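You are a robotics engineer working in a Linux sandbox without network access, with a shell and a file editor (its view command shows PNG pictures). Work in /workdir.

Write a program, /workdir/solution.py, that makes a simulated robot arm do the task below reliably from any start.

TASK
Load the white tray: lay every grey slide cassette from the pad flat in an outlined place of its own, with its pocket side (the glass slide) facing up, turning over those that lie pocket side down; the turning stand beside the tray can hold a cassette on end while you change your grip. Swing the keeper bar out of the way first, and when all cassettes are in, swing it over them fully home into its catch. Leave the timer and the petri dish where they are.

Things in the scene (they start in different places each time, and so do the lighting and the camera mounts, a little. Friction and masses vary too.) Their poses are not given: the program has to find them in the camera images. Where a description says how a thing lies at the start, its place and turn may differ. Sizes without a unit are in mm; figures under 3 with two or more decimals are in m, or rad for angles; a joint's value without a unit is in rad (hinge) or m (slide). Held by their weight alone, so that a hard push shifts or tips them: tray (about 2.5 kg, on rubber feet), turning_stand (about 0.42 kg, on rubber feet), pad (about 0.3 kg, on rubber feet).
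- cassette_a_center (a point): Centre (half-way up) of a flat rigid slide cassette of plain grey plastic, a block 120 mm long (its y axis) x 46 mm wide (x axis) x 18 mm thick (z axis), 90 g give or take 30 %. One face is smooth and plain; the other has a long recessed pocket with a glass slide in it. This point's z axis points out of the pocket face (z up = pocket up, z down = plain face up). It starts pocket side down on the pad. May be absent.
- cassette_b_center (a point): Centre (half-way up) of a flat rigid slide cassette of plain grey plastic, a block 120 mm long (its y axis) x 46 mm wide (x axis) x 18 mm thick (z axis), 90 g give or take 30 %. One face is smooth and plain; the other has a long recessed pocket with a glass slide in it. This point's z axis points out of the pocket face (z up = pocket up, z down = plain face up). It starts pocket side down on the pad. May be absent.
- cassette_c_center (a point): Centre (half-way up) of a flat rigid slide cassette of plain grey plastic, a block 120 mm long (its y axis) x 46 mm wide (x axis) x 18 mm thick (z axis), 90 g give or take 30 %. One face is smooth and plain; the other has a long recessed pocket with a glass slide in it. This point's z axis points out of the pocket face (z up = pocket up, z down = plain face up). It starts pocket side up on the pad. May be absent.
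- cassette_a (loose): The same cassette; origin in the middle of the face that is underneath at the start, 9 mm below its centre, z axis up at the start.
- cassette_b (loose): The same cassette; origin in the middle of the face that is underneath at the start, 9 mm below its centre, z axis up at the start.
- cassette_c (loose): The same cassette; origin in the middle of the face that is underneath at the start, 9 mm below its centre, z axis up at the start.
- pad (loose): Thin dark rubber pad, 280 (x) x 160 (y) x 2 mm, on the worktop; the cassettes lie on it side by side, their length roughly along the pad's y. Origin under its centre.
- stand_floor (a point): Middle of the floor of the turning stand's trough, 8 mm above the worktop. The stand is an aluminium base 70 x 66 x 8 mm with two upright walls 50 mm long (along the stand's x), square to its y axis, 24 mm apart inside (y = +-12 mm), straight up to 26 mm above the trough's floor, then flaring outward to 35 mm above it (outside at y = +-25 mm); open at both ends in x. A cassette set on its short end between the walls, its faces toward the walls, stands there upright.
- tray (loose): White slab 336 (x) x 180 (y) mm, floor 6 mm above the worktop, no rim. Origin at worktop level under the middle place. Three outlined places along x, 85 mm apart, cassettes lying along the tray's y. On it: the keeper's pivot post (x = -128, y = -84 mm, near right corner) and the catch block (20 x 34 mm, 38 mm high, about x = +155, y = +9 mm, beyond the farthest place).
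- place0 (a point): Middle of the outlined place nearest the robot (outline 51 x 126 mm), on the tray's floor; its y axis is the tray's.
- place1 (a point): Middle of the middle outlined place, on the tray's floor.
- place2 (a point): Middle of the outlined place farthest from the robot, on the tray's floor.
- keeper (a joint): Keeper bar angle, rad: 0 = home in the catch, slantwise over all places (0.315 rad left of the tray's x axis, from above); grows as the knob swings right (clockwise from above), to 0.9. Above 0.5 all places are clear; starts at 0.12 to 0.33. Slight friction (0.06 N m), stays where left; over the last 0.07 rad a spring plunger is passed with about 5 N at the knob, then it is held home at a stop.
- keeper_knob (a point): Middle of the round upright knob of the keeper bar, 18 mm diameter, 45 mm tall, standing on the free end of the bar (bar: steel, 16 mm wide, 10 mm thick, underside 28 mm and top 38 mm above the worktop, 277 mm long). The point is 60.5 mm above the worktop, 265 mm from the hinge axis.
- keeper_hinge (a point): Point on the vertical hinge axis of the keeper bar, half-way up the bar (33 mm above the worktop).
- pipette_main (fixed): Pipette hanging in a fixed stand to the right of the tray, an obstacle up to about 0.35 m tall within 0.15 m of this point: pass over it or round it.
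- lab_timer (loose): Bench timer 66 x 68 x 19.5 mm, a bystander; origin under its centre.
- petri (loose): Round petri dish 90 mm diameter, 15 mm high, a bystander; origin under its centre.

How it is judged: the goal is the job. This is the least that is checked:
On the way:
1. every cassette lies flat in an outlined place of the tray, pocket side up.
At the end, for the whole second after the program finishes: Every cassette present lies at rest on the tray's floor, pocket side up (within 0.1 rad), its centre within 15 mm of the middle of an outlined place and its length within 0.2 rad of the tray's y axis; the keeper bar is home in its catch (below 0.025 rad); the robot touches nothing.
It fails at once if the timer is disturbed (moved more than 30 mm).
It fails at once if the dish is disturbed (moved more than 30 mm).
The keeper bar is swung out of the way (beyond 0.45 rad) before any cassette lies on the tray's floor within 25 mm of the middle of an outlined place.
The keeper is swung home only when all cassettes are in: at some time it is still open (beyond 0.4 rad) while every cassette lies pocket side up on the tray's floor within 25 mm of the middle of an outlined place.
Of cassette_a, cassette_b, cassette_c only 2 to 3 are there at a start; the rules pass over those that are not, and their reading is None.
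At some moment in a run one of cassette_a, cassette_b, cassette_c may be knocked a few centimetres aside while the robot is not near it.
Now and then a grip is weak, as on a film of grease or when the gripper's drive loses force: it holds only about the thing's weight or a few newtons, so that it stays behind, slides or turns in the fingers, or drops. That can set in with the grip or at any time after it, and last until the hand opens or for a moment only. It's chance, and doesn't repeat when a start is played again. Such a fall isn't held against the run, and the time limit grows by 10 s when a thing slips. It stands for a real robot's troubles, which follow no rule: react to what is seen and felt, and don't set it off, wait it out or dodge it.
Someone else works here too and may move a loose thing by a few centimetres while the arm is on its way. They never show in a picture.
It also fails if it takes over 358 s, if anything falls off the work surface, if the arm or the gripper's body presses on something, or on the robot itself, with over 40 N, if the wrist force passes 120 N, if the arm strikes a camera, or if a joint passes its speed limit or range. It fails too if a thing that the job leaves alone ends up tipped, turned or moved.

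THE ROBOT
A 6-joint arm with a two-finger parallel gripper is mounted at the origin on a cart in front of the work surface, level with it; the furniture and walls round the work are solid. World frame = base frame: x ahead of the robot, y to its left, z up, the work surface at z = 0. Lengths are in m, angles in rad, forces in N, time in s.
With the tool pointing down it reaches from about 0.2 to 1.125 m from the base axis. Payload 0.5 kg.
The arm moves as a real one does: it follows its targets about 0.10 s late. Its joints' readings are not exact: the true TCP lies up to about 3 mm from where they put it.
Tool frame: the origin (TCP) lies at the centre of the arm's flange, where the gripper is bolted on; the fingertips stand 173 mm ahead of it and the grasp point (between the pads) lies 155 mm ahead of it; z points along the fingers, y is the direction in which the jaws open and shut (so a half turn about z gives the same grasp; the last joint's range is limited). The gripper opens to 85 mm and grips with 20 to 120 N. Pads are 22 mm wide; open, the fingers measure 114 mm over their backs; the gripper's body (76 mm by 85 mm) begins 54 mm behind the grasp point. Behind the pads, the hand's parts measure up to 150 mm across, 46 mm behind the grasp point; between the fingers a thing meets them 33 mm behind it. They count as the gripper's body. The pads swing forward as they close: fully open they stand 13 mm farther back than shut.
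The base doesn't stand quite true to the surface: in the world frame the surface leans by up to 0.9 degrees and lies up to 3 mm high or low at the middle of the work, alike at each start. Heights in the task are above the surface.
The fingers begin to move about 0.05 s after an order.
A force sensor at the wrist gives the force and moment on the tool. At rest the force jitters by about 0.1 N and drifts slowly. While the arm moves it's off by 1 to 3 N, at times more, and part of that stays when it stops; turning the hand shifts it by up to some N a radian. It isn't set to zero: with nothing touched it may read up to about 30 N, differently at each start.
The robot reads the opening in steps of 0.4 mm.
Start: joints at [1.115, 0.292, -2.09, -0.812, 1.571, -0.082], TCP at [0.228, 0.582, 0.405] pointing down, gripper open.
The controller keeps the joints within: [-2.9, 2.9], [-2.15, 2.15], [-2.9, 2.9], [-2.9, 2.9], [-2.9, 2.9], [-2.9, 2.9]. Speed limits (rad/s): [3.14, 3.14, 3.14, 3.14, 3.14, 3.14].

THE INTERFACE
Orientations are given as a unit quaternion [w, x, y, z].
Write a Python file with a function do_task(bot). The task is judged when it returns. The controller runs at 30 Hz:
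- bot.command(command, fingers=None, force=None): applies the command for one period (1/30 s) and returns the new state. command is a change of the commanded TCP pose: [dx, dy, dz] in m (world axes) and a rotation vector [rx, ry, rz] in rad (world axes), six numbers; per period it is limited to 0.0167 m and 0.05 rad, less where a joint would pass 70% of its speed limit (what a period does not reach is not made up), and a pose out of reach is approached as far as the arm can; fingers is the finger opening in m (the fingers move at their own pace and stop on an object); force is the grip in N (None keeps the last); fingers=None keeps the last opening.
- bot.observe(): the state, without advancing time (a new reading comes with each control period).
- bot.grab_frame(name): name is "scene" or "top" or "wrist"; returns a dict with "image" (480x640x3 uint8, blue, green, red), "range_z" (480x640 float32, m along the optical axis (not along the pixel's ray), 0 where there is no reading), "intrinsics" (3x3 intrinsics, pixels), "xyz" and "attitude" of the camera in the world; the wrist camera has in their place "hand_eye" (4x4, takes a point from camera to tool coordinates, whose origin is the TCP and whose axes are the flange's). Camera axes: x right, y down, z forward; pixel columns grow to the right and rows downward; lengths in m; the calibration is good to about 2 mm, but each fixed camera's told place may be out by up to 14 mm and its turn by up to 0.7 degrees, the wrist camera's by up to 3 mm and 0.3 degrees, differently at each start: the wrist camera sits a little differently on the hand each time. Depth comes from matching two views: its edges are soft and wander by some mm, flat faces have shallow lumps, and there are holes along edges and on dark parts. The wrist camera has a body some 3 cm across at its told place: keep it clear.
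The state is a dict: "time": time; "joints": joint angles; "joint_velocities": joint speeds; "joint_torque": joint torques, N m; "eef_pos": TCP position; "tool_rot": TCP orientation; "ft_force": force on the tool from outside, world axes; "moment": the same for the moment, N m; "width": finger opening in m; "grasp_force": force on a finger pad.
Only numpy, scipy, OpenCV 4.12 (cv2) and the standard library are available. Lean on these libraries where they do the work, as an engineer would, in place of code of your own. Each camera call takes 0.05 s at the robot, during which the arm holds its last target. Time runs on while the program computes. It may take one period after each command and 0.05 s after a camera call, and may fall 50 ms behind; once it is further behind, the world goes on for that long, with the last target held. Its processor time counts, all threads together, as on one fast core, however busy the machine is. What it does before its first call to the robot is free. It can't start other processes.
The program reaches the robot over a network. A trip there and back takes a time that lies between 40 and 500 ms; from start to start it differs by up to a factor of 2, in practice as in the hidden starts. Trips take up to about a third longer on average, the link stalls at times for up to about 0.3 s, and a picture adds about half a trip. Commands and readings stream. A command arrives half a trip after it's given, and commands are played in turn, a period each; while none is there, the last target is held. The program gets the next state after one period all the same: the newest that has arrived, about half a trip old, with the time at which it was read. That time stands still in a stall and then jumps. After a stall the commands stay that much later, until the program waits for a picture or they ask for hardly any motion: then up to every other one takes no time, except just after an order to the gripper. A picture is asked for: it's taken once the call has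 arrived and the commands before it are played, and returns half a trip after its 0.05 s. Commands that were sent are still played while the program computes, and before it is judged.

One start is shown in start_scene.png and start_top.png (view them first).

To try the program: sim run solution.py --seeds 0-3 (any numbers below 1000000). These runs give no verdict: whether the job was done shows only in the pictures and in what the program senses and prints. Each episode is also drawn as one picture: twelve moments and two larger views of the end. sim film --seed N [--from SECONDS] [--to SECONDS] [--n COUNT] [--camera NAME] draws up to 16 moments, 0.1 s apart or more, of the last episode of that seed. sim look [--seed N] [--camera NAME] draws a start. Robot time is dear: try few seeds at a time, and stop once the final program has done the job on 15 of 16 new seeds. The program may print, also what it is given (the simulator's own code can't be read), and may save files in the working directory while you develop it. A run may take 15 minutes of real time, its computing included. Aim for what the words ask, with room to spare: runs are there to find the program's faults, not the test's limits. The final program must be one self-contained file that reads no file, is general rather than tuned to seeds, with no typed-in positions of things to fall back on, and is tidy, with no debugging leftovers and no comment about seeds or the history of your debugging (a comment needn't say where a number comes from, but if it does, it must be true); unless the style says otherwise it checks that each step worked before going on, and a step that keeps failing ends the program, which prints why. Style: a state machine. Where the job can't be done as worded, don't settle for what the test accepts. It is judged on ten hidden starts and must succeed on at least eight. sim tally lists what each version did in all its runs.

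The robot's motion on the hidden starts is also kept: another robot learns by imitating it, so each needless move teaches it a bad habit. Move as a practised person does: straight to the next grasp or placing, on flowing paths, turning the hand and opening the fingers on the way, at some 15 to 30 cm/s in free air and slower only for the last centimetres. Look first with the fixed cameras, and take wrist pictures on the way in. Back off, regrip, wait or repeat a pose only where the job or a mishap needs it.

View /workdir/start_scene.png

View /workdir/start_top.png

```bash
cd /workdir; ls -la; sim --help; sim run --help; sim look --help; sim film --help; nproc; python3 -V; python3 -c "import matplotlib"
```

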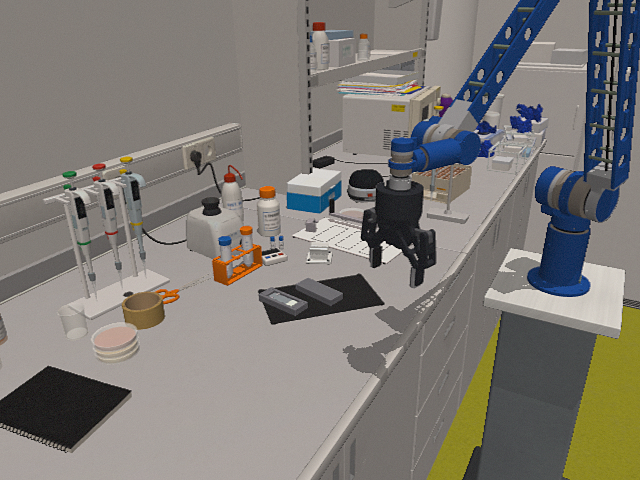

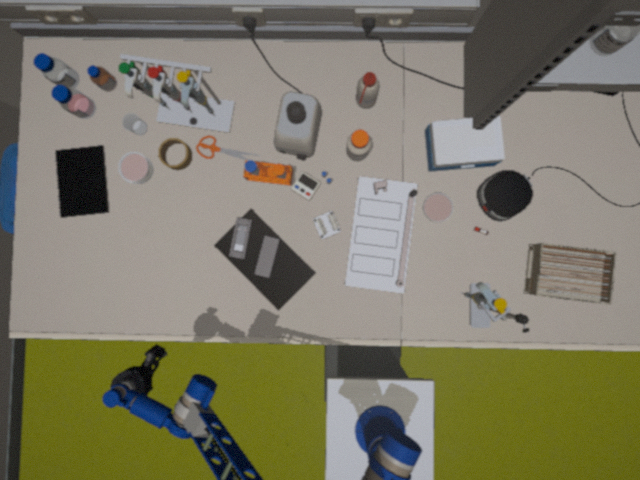

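```text
total 1000
drwxr-xr-x  3 agent agent   4096 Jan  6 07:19 .
drwxr-xr-x 23 root  root    4096 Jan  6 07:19 ..
drwxr-xr-x  2 agent agent   4096 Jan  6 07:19 pics
-rw-r--r--  1 agent agent 516940 Jan  1  1970 start_scene.png
-rw-r--r--  1 agent agent 490904 Jan  1  1970 start_top.png
usage: sim [-h] {run,look,film,tally} ...

positional arguments:
  {run,look,film,tally}

options:
  -h, --help            show this help message and exit
usage: sim run [-h] [--seeds SEEDS] [--film] program

positional arguments:
  program

options:
  -h, --help     show this help message and exit
  --seeds SEEDS
  --film
usage: sim look [-h] [--seed SEED] [--camera CAMERA]

options:
  -h, --help       show this help message and exit
  --seed SEED
  --camera CAMERA
usage: sim film [-h] [--seed SEED] [--from START] [--to STOP] [--n N]
                [--camera CAMERA]

options:
  -h, --help       show this help message and exit
  --seed SEED
  --from START
  --to STOP
  --n N
  --camera CAMERA
4
Python 3.13.15
Traceback (most recent call last):
  File "<string>", line 1, in <module>
    import matplotlib
ModuleNotFoundError: No module named 'matplotlib'
```

```bash
cd /workdir; mkdir -p data; cat > cap.py <<'E'
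import numpy as np, pickle, time, os
def do_task(bot):
    s=bot.observe(); print(s)
    d={'s':s}
    for n in ('top','scene','wrist'):
        d[n]=bot.grab_frame(n); print(n,bot.observe()['time'],{k:v for k,v in d[n].items() if k not in('image','range_z')})
    k=len(os.listdir('/workdir/data'))
    pickle.dump(d,open('/workdir/data/c%d_%d.pkl'%(k,os.getpid()),'wb'))
E
time sim run cap.py --seeds 0-5; ls data pics; sim tally
```

```text
seed 0: ran (1.91 s)
  peaks (forces smoothed over 0.04 s; joint_speed as a share of its limit): {'wrist_N': 0.06, 'joint_speed': 0.0}
  printed:
    {'time': 0.0, 'joints': array([ 1.11519736,  0.29268529, -2.09170171, -0.81106141,  1.57080725,
           -0.08184317]), 'joint_velocities': array([ 0.00190401, -0.00066034, -0.00443503, -0.00377486, -0.00331282,
           -0.00012854]), 'joint_torque': array([-1.55313834e-01, -2.29654155e+01,  9.13737261e+00, -1.79232240e+00,
           -1.88032015e-02,  1.68393801e-02]), 'eef_pos': array([0.22805093, 0.5815215 , 0.40356665]), 'tool_rot': array([ 6.19971136e-04,  8.26169575e-01,  5.63420122e-01, -1.10225102e-03]), 'ft_force': array([ 2.42710142,  4.59964095, -7.70023611]), 'moment': array([ 0.11221564, -0.14254126, -0.04869751]), 'grasp_force': 0.0, 'width': 0.08549799999999999}
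    top 0.15 {'intrinsics': array([[460.69966083,   0.        , 324.94313872],
           [  0.        , 460.69966083, 234.39233437],
           [  0.        ,   0.        ,   1.        ]]), 'xyz': array([0.54029065, 0.16656166, 1.38190915]), 'attitude': array([ 0.02209732, -0.70568488,  0.70805024, -0.01361712])}
    scene 0.3833 {'intrinsics': array([[526.01307967,   0.        , 318.21580942],
           [  0.        , 526.01307967, 241.61567546],
           [  0.        ,   0.        ,   1.        ]]), 'xyz': array([-0.03967773,  1.29335672,  0.65573513]), 'attitude': array([ 0.13524824, -0.19192981,  0.82059303, -0.52105464])}
    wrist 0.55 {'intrinsics': array([[337.60458679,   0.        , 314.65927586],
           [  0.        , 337.60458679, 236.41269171],
           [  0.        ,   0.        ,   1.        ]]), 'hand_eye': array([[ 8.85871214e-05, -9.57626480e-01, -2.88013051e-01,
             7.40819436e-02],
           [ 9.99999741e-01,  2.90465440e-04, -6.58200375e-04,
             5.46211889e-03],
           [ 7.13967946e-04, -2.88012918e-01,  9.57626258e-01,
             3.09022961e-02],
           [ 0.00000000e+00,  0.00000000e+00,  0.00000000e+00,
             1.00000000e+00]])}
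seed 1: ran (2.0 s)
  peaks (forces smoothed over 0.04 s; joint_speed as a share of its limit): {'wrist_N': 0.06, 'joint_speed': 0.0}
  printed:
    {'time': 0.0, 'joints': array([ 1.11521743,  0.29270368, -2.0917297 , -0.81108138,  1.57081292,
           -0.08179008]), 'joint_velocities': array([-0.00077057,  0.00122505, -0.00386459, -0.00232614,  0.0041297 ,
            0.00324617]), 'joint_torque': array([ -0.14618815, -23.02059847,   9.1582006 ,  -1.78607287,
             0.02769927,   0.03919482]), 'eef_pos': array([0.22803613, 0.58152018, 0.40354521]), 'tool_rot': array([ 6.24069010e-04,  8.26178864e-01,  5.63406471e-01, -1.11510721e-03]), 'ft_force': array([ 0.66693631, -4.43149286, -1.9868652 ]), 'moment': array([-0.03860003,  0.02389991, -0.05067996]), 'grasp_force': 0.0, 'width': 0.08549799999999999}
    top 0.1667 {'intrinsics': array([[460.69966083,   0.        , 324.94313872],
           [  0.        , 460.69966083, 234.39233437],
           [  0.        ,   0.        ,   1.        ]]), 'xyz': array([0.53009412, 0.15903139, 1.37104858]), 'attitude': array([ 0.01360578, -0.70020258,  0.71379591, -0.00516035])}
    scene 0.3917 {'intrinsics': array([[526.01307967,   0.        , 318.21580942],
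           [  0.        , 526.01307967, 241.61567546],
           [  0.        ,   0.        ,   1.        ]]), 'xyz': array([-0.0200814 ,  1.31414215,  0.65086926]), 'attitude': array([ 0.13910998, -0.21146362,  0.81589194, -0.51985757])}
    wrist 0.6417 {'intrinsics': array([[337.60458679,   0.        , 314.65927586],
           [  0.        , 337.60458679, 236.41269171],
           [  0.        ,   0.        ,   1.        ]]), 'hand_eye': array([[ 8.85871214e-05, -9.57626480e-01, -2.88013051e-01,
             7.40819557e-02],
           [ 9.99999741e-01,  2.90465440e-04, -6.58200375e-04,
             5.46190872e-03],
           [ 7.13967946e-04, -2.88012918e-01,  9.57626258e-01,
             3.09025235e-02],
           [ 0.00000000e+00,  0.00000000e+00,  0.00000000e+00,
             1.00000000e+00]])}
seed 2: ran (2.15 s)
  peaks (forces smoothed over 0.04 s; joint_speed as a share of its limit): {'wrist_N': 0.06, 'joint_speed': 0.0}
  printed:
    {'time': 0.0, 'joints': array([ 1.11524445,  0.29270436, -2.09171679, -0.81106328,  1.57079108,
           -0.08177398]), 'joint_velocities': array([-0.00125288, -0.00118972,  0.00189766, -0.00076971,  0.00225564,
           -0.00297245]), 'joint_torque': array([-1.55162657e-01, -2.30576931e+01,  9.13572806e+00, -1.79316132e+00,
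           -1.49847245e-02, -3.03068199e-02]), 'eef_pos': array([0.22802302, 0.58152976, 0.40354809]), 'tool_rot': array([ 6.35038634e-04,  8.26175779e-01,  5.63410989e-01, -1.11225814e-03]), 'ft_force': array([-0.18205144, -1.65042613, -6.62051497]), 'moment': array([ 0.05969555,  0.090078  , -0.02261469]), 'grasp_force': 0.0, 'width': 0.08549799999999999}
    top 0.25 {'intrinsics': array([[460.69966083,   0.        , 324.94313872],
           [  0.        , 460.69966083, 234.39233437],
           [  0.        ,   0.        ,   1.        ]]), 'xyz': array([0.52365257, 0.14719214, 1.40875306]), 'attitude': array([ 0.02492708, -0.69569642,  0.71780729, -0.01173948])}
    scene 0.4917 {'intrinsics': array([[526.01307967,   0.        , 318.21580942],
           [  0.        , 526.01307967, 241.61567546],
           [  0.        ,   0.        ,   1.        ]]), 'xyz': array([-0.04690101,  1.29949318,  0.65652739]), 'attitude': array([ 0.13346857, -0.21025456,  0.8179233 , -0.51863344])}
    wrist 0.775 {'intrinsics': array([[337.60458679,   0.        , 314.65927586],
           [  0.        , 337.60458679, 236.41269171],
           [  0.        ,   0.        ,   1.        ]]), 'hand_eye': array([[ 8.85871214e-05, -9.57626480e-01, -2.88013051e-01,
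             7.40823519e-02],
           [ 9.99999741e-01,  2.90465440e-04, -6.58200375e-04,
             5.45879147e-03],
           [ 7.13967946e-04, -2.88012918e-01,  9.57626258e-01,
             3.09041708e-02],
           [ 0.00000000e+00,  0.00000000e+00,  0.00000000e+00,
             1.00000000e+00]])}
seed 3: ran (1.79 s)
  peaks (forces smoothed over 0.04 s; joint_speed as a share of its limit): {'wrist_N': 0.06, 'joint_speed': 0.0}
  printed:
    {'time': 0.0, 'joints': array([ 1.11522498,  0.29270075, -2.09173684, -0.81106556,  1.57083993,
           -0.08180066]), 'joint_velocities': array([-1.88982660e-03,  2.47570188e-03, -1.38583568e-04,  1.88037042e-07,
           -8.51953490e-04, -2.06418631e-03]), 'joint_torque': array([-1.90384099e-01, -2.31200157e+01,  9.12624749e+00, -1.74594918e+00,
            4.87343778e-03, -6.02838537e-03]), 'eef_pos': array([0.22802917, 0.581519  , 0.40354141]), 'tool_rot': array([ 6.17274515e-04,  8.26173758e-01,  5.63413936e-01, -1.13049105e-03]), 'ft_force': array([2.18519979, 0.0262955 , 0.27259291]), 'moment': array([-0.00582823, -0.027956  , -0.00870176]), 'grasp_force': 0.0, 'width': 0.08549799999999999}
    top 0.1333 {'intrinsics': array([[460.69966083,   0.        , 324.94313872],
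           [  0.        , 460.69966083, 234.39233437],
           [  0.        ,   0.        ,   1.        ]]), 'xyz': array([0.53792261, 0.14735238, 1.40188029]), 'attitude': array([ 0.01606253, -0.70258201,  0.71137491, -0.00813881])}
    scene 0.3 {'intrinsics': array([[526.01307967,   0.        , 318.21580942],
           [  0.        , 526.01307967, 241.61567546],
           [  0.        ,   0.        ,   1.        ]]), 'xyz': array([-0.03470957,  1.31291279,  0.66145653]), 'attitude': array([ 0.13002762, -0.21959008,  0.81088712, -0.52662615])}
    wrist 0.45 {'intrinsics': array([[337.60458679,   0.        , 314.65927586],
           [  0.        , 337.60458679, 236.41269171],
           [  0.        ,   0.        ,   1.        ]]), 'hand_eye': array([[ 8.85871214e-05, -9.57626480e-01, -2.88013051e-01,
             7.40821750e-02],
           [ 9.99999741e-01,  2.90465440e-04, -6.58200375e-04,
             5.46097606e-03],
           [ 7.13967946e-04, -2.88012918e-01,  9.57626258e-01,
             3.09022628e-02],
           [ 0.00000000e+00,  0.00000000e+00,  0.00000000e+00,
             1.00000000e+00]])}
seed 4: ran (1.82 s)
  peaks (forces smoothed over 0.04 s; joint_speed as a share of its limit): {'wrist_N': 0.06, 'joint_speed': 0.0}
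  printed:
    {'time': 0.0, 'joints': array([ 1.11522216,  0.29270452, -2.09172246, -0.81104947,  1.57081711,
           -0.08180203]), 'joint_velocities': array([-0.00045276,  0.00145912, -0.00166195, -0.00389157, -0.00187301,
            0.00079147]), 'joint_torque': array([-1.62501648e-01, -2.30903444e+01,  9.12605900e+00, -1.77647310e+00,
           -5.26194079e-02, -2.30219022e-02]), 'eef_pos': array([0.22803394, 0.58152277, 0.40354335]), 'tool_rot': array([ 6.28549056e-04,  8.26174155e-01,  5.63413347e-01, -1.12723823e-03]), 'ft_force': array([-5.47825572, -0.49010372, -1.63874603]), 'moment': array([ 0.00499149,  0.16850635, -0.05065213]), 'grasp_force': 0.0, 'width': 0.08549799999999999}
    top 0.125 {'intrinsics': array([[460.69966083,   0.        , 324.94313872],
           [  0.        , 460.69966083, 234.39233437],
           [  0.        ,   0.        ,   1.        ]]), 'xyz': array([0.53387457, 0.15616637, 1.36408457]), 'attitude': array([ 0.02085896, -0.69316237,  0.72029322, -0.01638637])}
    scene 0.3 {'intrinsics': array([[526.01307967,   0.        , 318.21580942],
           [  0.        , 526.01307967, 241.61567546],
           [  0.        ,   0.        ,   1.        ]]), 'xyz': array([-0.02894338,  1.32106003,  0.679839  ]), 'attitude': array([ 0.1293689 , -0.21409903,  0.81716459, -0.51929503])}
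    wrist 0.475 {'intrinsics': array([[337.60458679,   0.        , 314.65927586],
           [  0.        , 337.60458679, 236.41269171],
           [  0.        ,   0.        ,   1.        ]]), 'hand_eye': array([[ 8.85871214e-05, -9.57626480e-01, -2.88013051e-01,
             7.40817691e-02],
           [ 9.99999741e-01,  2.90465440e-04, -6.58200375e-04,
             5.46293827e-03],
           [ 7.13967946e-04, -2.88012918e-01,  9.57626258e-01,
             3.09023781e-02],
           [ 0.00000000e+00,  0.00000000e+00,  0.00000000e+00,
             1.00000000e+00]])}
seed 5: ran (2.07 s)
  peaks (forces smoothed over 0.04 s; joint_speed as a share of its limit): {'wrist_N': 0.06, 'joint_speed': 0.0}
  printed:
    {'time': 0.0, 'joints': array([ 1.11522649,  0.29268324, -2.09172768, -0.81109617,  1.57082092,
           -0.08182724]), 'joint_velocities': array([ 0.00102091,  0.0046251 , -0.00244744, -0.00561719,  0.00110412,
           -0.00018935]), 'joint_torque': array([-1.58339107e-01, -2.31674723e+01,  9.08390882e+00, -1.75707703e+00,
           -6.39140676e-02,  1.95983611e-02]), 'eef_pos': array([0.22802971, 0.5815206 , 0.40356103]), 'tool_rot': array([ 6.11377939e-04,  8.26165865e-01,  5.63425574e-01, -1.10090333e-03]), 'ft_force': array([ 1.02540537, -5.40022153, -1.06572291]), 'moment': array([-0.33337563, -0.10931625,  0.22230185]), 'grasp_force': 0.0, 'width': 0.08549799999999999}
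    top 0.1167 {'intrinsics': array([[460.69966083,   0.        , 324.94313872],
           [  0.        , 460.69966083, 234.39233437],
           [  0.        ,   0.        ,   1.        ]]), 'xyz': array([0.51104185, 0.1544815 , 1.39659038]), 'attitude': array([ 0.02474045, -0.69767089,  0.71576391, -0.01803512])}
    scene 0.5083 {'intrinsics': array([[526.01307967,   0.        , 318.21580942],
           [  0.        , 526.01307967, 241.61567546],
           [  0.        ,   0.        ,   1.        ]]), 'xyz': array([-0.02897108,  1.32609799,  0.65401997]), 'attitude': array([ 0.14329567, -0.21044263,  0.80790801, -0.53147428])}
    wrist 0.7167 {'intrinsics': array([[337.60458679,   0.        , 314.65927586],
           [  0.        , 337.60458679, 236.41269171],
           [  0.        ,   0.        ,   1.        ]]), 'hand_eye': array([[ 8.85871214e-05, -9.57626480e-01, -2.88013051e-01,
             7.40823825e-02],
           [ 9.99999741e-01,  2.90465440e-04, -6.58200375e-04,
             5.45880687e-03],
           [ 7.13967946e-04, -2.88012918e-01,  9.57626258e-01,
             3.09039184e-02],
           [ 0.00000000e+00,  0.00000000e+00,  0.00000000e+00,
             1.00000000e+00]])}
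6 run
data:
c0_868.pkl
c1_863.pkl
c2_867.pkl
c3_865.pkl
c4_900.pkl
c5_902.pkl

pics:
version 1, cap.py: 6 runs, on seeds 0-5; peak wrist force 0 N, highest fall 0 mm, largest shift of a thing to be left alone 0 mm
The program as it stands hasn't run.

real	0m10.311s
user	0m0.021s
sys	0m0.004s
```

```bash
cd /workdir; cat > v.py <<'E'
import pickle,glob,cv2,numpy as np
from scipy.spatial.transform import Rotation as Rot
def cloud(f):
    K=f['intrinsics'];z=f['range_z'];v,u=np.mgrid[:480,:640]
    P=np.dstack([(u-K[0,2])/K[0,0]*z,(v-K[1,2])/K[1,1]*z,z])
    R=Rot.from_quat(f['attitude'],scalar_first=True).as_matrix()
    return P@R.T+f['xyz']
A=[];B=[];C=[]
for p in sorted(glob.glob('data/c*')):
    d=pickle.load(open(p,'rb'));f=d['top'];print(p,f['xyz'])
    A.append(cv2.resize(f['image'][140:340,190:490],None,fx=2.2,fy=2.2,interpolation=cv2.INTER_CUBIC))
    z=cloud(f)[...,2];im=cv2.applyColorMap(np.clip((z+.02)/.1*255,0,255).astype('uint8'),cv2.COLORMAP_TURBO);im[f['range_z']==0]=0
    B.append(cv2.resize(im[140:340,190:490],None,fx=2.2,fy=2.2,interpolation=0))
    C.append(cv2.resize(d['scene']['image'][160:360,190:490],None,fx=2.2,fy=2.2,interpolation=cv2.INTER_CUBIC))
for n,X in zip('abc',(A,B,C)): cv2.imwrite(f'/tmp/{n}.png',np.vstack([np.hstack(X[:3]),np.hstack(X[3:6])]))
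cv2.imwrite('/tmp/w.png',d['wrist']['image'])
E
python3 v.py
```

View /tmp/a.png

View /tmp/b.png

View /tmp/c.png

View /tmp/w.png

```text
data/c0_868.pkl [0.53792261 0.14735238 1.40188029]
data/c1_863.pkl [0.54029065 0.16656166 1.38190915]
data/c2_867.pkl [0.52365257 0.14719214 1.40875306]
data/c3_865.pkl [0.53009412 0.15903139 1.37104858]
data/c4_900.pkl [0.53387457 0.15616637 1.36408457]
data/c5_902.pkl [0.51104185 0.1544815  1.39659038]
```

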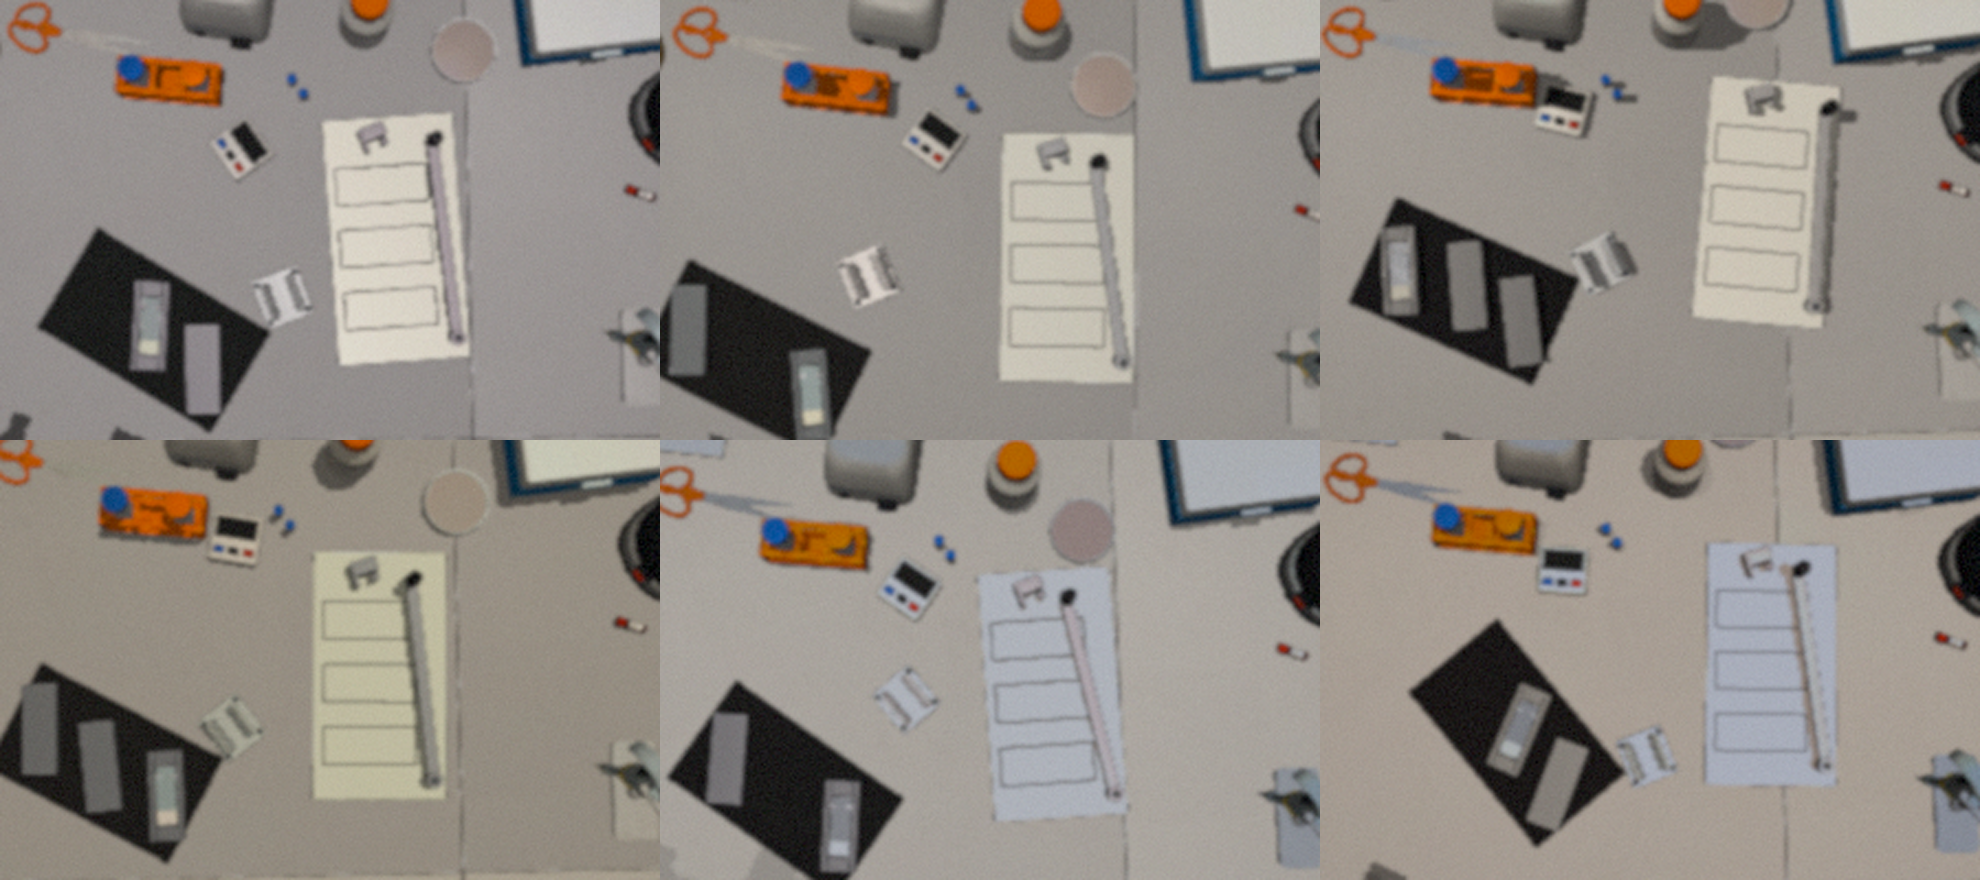

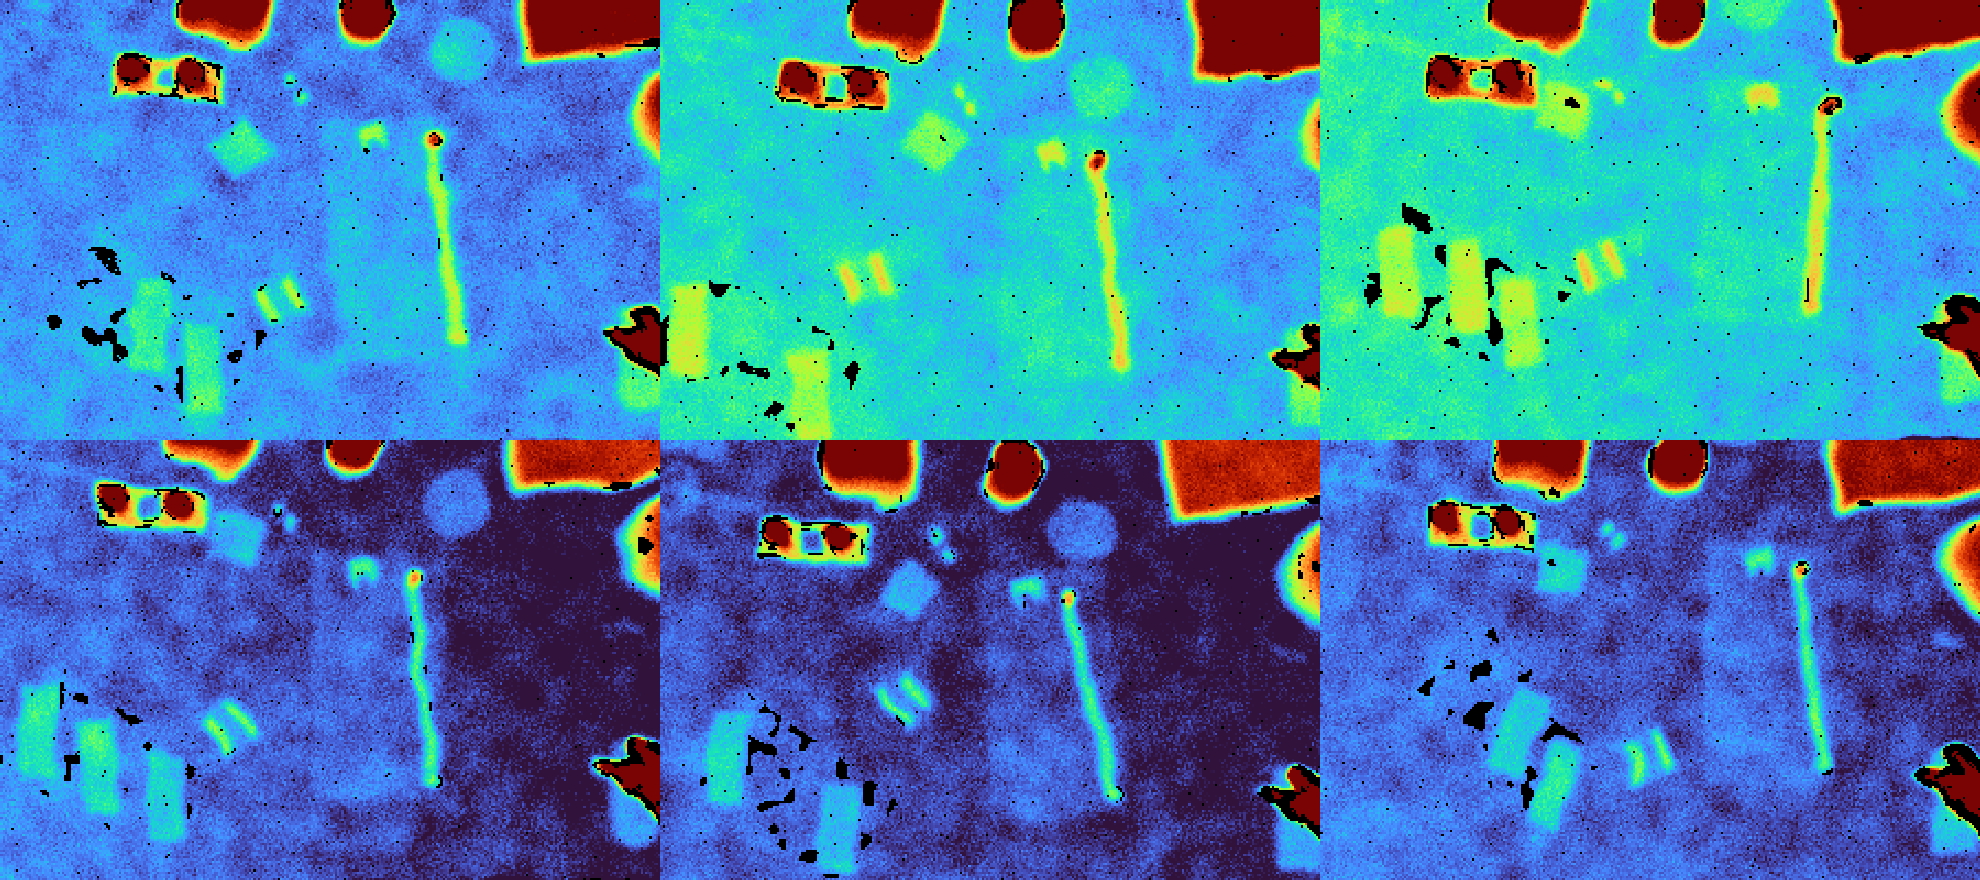

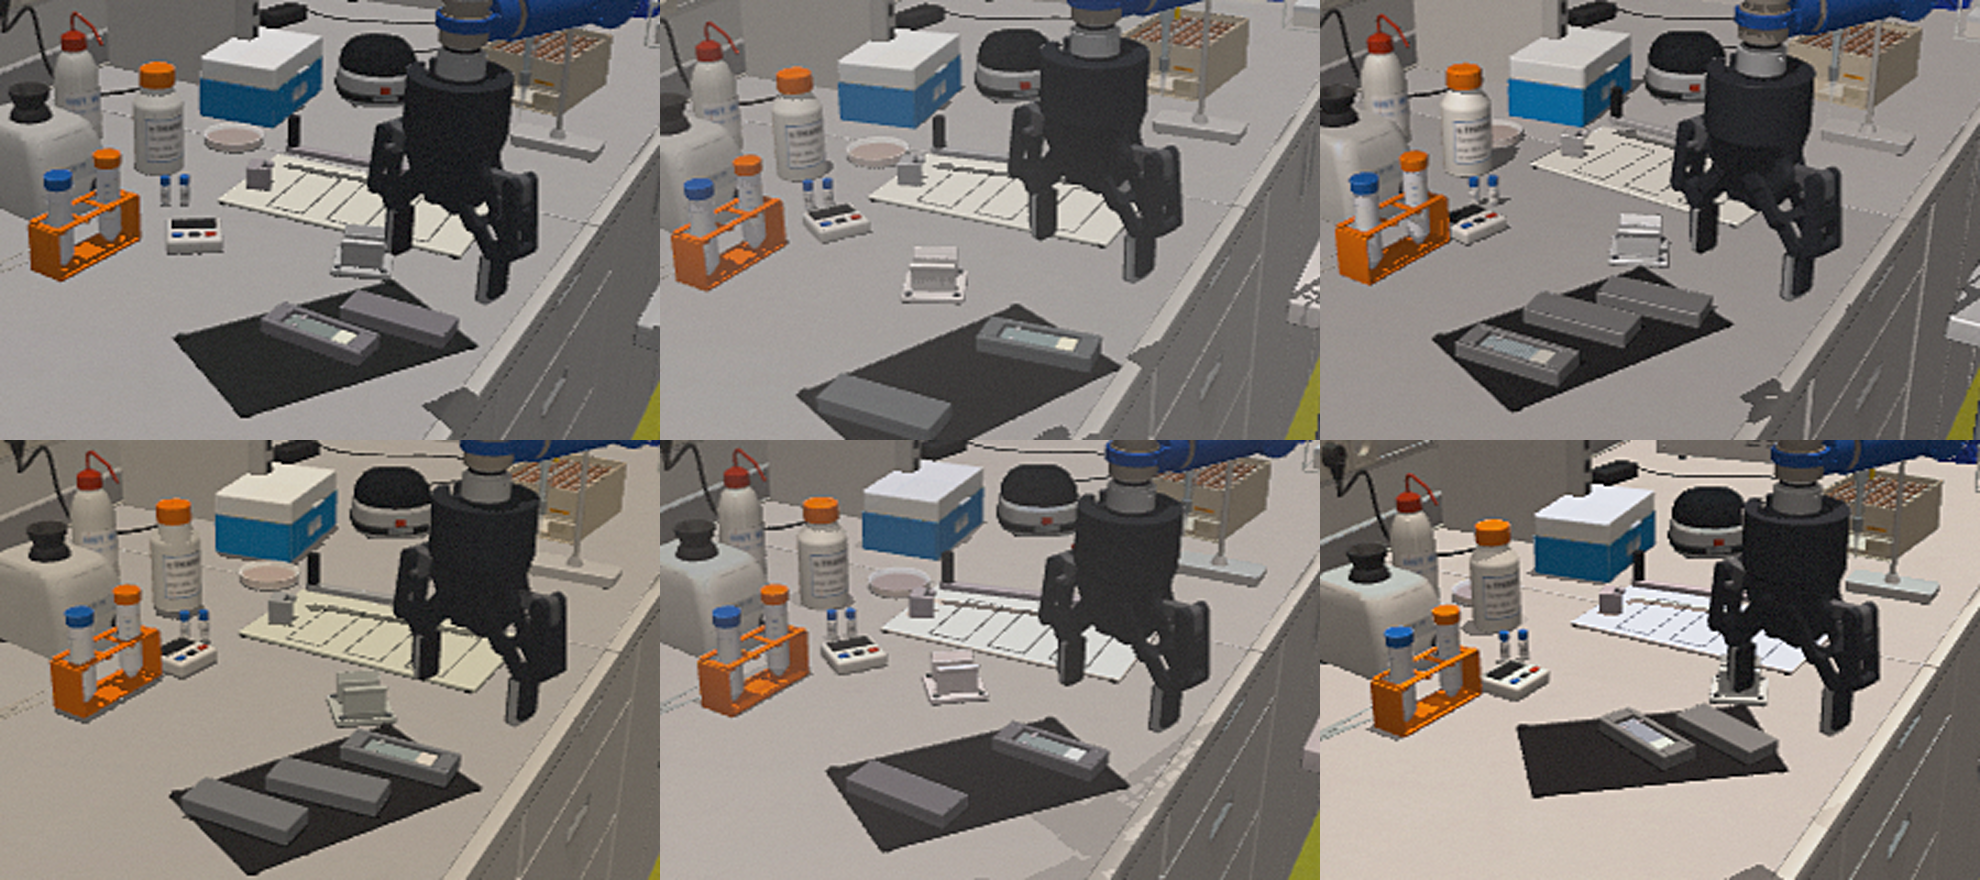

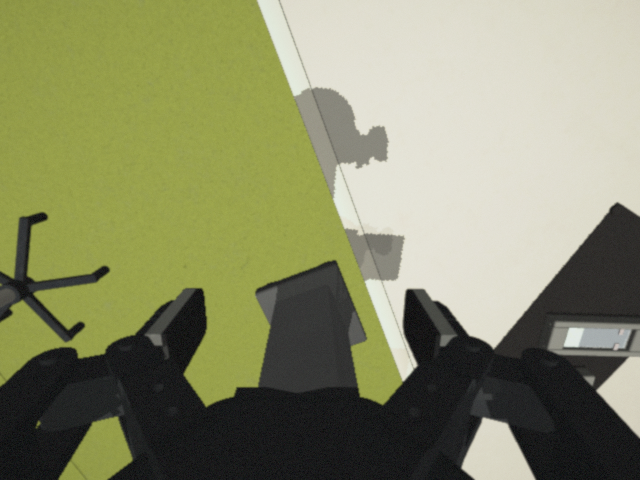

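```bash
cd /workdir; cat > cap2.py <<'E'
import numpy as np, pickle, os
from scipy.spatial.transform import Rotation as Rot
def ori(yaw,tilt):
    return Rot.from_euler('z',yaw)*Rot.from_euler('y',tilt)*Rot.from_euler('x',np.pi)
def do_task(bot):
    s=bot.observe(); log=[]; fr=[]
    P=s['eef_pos'].copy(); R=Rot.from_quat(s['tool_rot'],scalar_first=True)
    def go(g,R1,f=None):
        nonlocal P,R
        g0=P+R.apply([0,0,.155]); R0=R; rv=(R1*R0.inv()).as_rotvec()
        n=int(30*max(np.linalg.norm(g-g0)/.2,np.linalg.norm(rv)/.7,.5))
        for i in range(1,n+1):
            t=i/n;t=t**3*(10-15*t+6*t*t)
            Rn=Rot.from_rotvec(rv*t)*R0;Pn=g0+(g-g0)*t-Rn.apply([0,0,.155])
            s=bot.command(np.r_[Pn-P,(Rn*R.inv()).as_rotvec()],f);P,R=Pn,Rn;log.append((s,P,R.as_matrix()))
    def snap(n='wrist'):
        a=bot.observe();f=bot.grab_frame(n);f['s']=bot.observe();f['name']=n;fr.append(f)
        for i in range(12): s=bot.command(np.zeros(6));log.append((s,P,R.as_matrix()))
        f['s2']=s
        print(n,a['time'],f['s']['time'],(a['eef_pos']-P).round(4),(f['s']['eef_pos']-P).round(4),(s['eef_pos']-P).round(4),s['joints'].round(2),s['ft_force'].round(1),s['width'])
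    snap('top')
    A=np.array
    go(A([.52,.3,.2]),ori(.3,0));snap()
    go(A([.66,-.04,.15]),ori(0,0),.05);snap();snap('top')
    go(A([.55,.33,.10]),ori(-.2,.52),.06);snap()
    go(A([.58,.17,.2]),ori(-1.05,-1.05),.046);snap();snap('top');snap('scene')
    go(A([.58,.17,.2]),ori(-1.05,1.05),.0);snap();snap('scene')
    go(A([.56,.03,.1]),ori(-1.57,-.52),.085);snap();snap('top')
    pickle.dump((log,fr),open('/workdir/data/e0.pkl','wb'))
E
sim run cap2.py --seeds 2; ls pics
```

```text
seed 2: ran (23.57 s)
  peaks (forces smoothed over 0.04 s; joint_speed as a share of its limit): {'wrist_N': 0.7, 'joint_speed': 0.4}; upsets: ['tray was moved 19 mm at 4.7 s']
  printed:
    top 0.0 0.25 [0. 0. 0.] [ 0. -0.  0.] [ 0. -0. -0.] [ 1.12  0.29 -2.09 -0.81  1.57 -0.08] [ 0.  -1.7 -6.7] 0.08549799999999999
    wrist 2.6917 2.9833 [-0.0065  0.0035  0.0044] [-0.0002  0.0003  0.0013] [0.0001 0.0004 0.0011] [ 0.44  0.34 -2.18 -0.95  1.57  0.14] [-0.5 -2.2 -6.6] 0.08549799999999999
    wrist 5.2167 5.5 [-0.0037  0.007   0.0015] [-0.      0.0004  0.0011] [0.0001 0.0004 0.0012] [-0.14  0.5  -2.08 -1.01  1.57 -0.14] [-0.9 -1.9 -6.3] 0.050038
    top 5.8917 6.1833 [0.0001 0.0004 0.0012] [0.0002 0.0004 0.0012] [0.0002 0.0004 0.0012] [-0.14  0.5  -2.08 -1.01  1.57 -0.14] [-0.7 -2.1 -6.7] 0.050038
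    wrist 8.5167 8.8 [ 0.0009 -0.0072  0.0035] [0.0002 0.     0.0012] [0.0003 0.0001 0.0013] [ 0.38  0.59 -1.92 -0.5   1.84  0.52] [-0.7 -2.1 -6.7] 0.059888
    wrist 11.675 12.0333 [0.0002 0.0014 0.0084] [0.     0.0007 0.002 ] [0.     0.0007 0.0012] [ 0.48  0.54 -2.26 -1.3   0.52  1.49] [-1.  -1.3 -7. ] 0.046098
    top 12.425 12.725 [0.     0.0007 0.0012] [0.     0.0007 0.0011] [0.     0.0007 0.0011] [ 0.48  0.54 -2.26 -1.3   0.52  1.49] [-1.2 -1.5 -6.9] 0.046098
    scene 13.1167 13.4 [0.     0.0007 0.0011] [-0.      0.0007  0.0011] [0.     0.0007 0.0011] [ 0.48  0.54 -2.26 -1.3   0.52  1.49] [-1.2 -1.9 -7. ] 0.046098
    wrist 16.7917 17.1917 [-0.0035  0.0016  0.004 ] [-0.0002  0.0004  0.0013] [0.0002 0.0004 0.0011] [-0.04  0.46 -1.95 -0.1   2.39  0.67] [-1.  -2.  -6.8] 0.0
    scene 17.6 17.8833 [0.0002 0.0004 0.0011] [0.0002 0.0003 0.0012] [0.0002 0.0003 0.0012] [-0.04  0.46 -1.95 -0.1   2.39  0.67] [-1.  -1.7 -6.9] 0.0
    wrist 20.6167 21.0333 [ 0.0041 -0.0063  0.0129] [ 0.0007 -0.0007  0.0021] [0.0002 0.0005 0.0012] [ 0.13  0.55 -2.29 -1.19  1.05  1.72] [-1.2 -1.2 -6.6] 0.085104
    top 21.425 21.7167 [0.0002 0.0005 0.0012] [0.0002 0.0005 0.0012] [0.0002 0.0005 0.0012] [ 0.13  0.55 -2.29 -1.19  1.05  1.72] [-1.  -1.4 -6.6] 0.085104
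seed 2 drawn, picture: /workdir/pics/film_7_2.png
1 run
film_7_2.png
```

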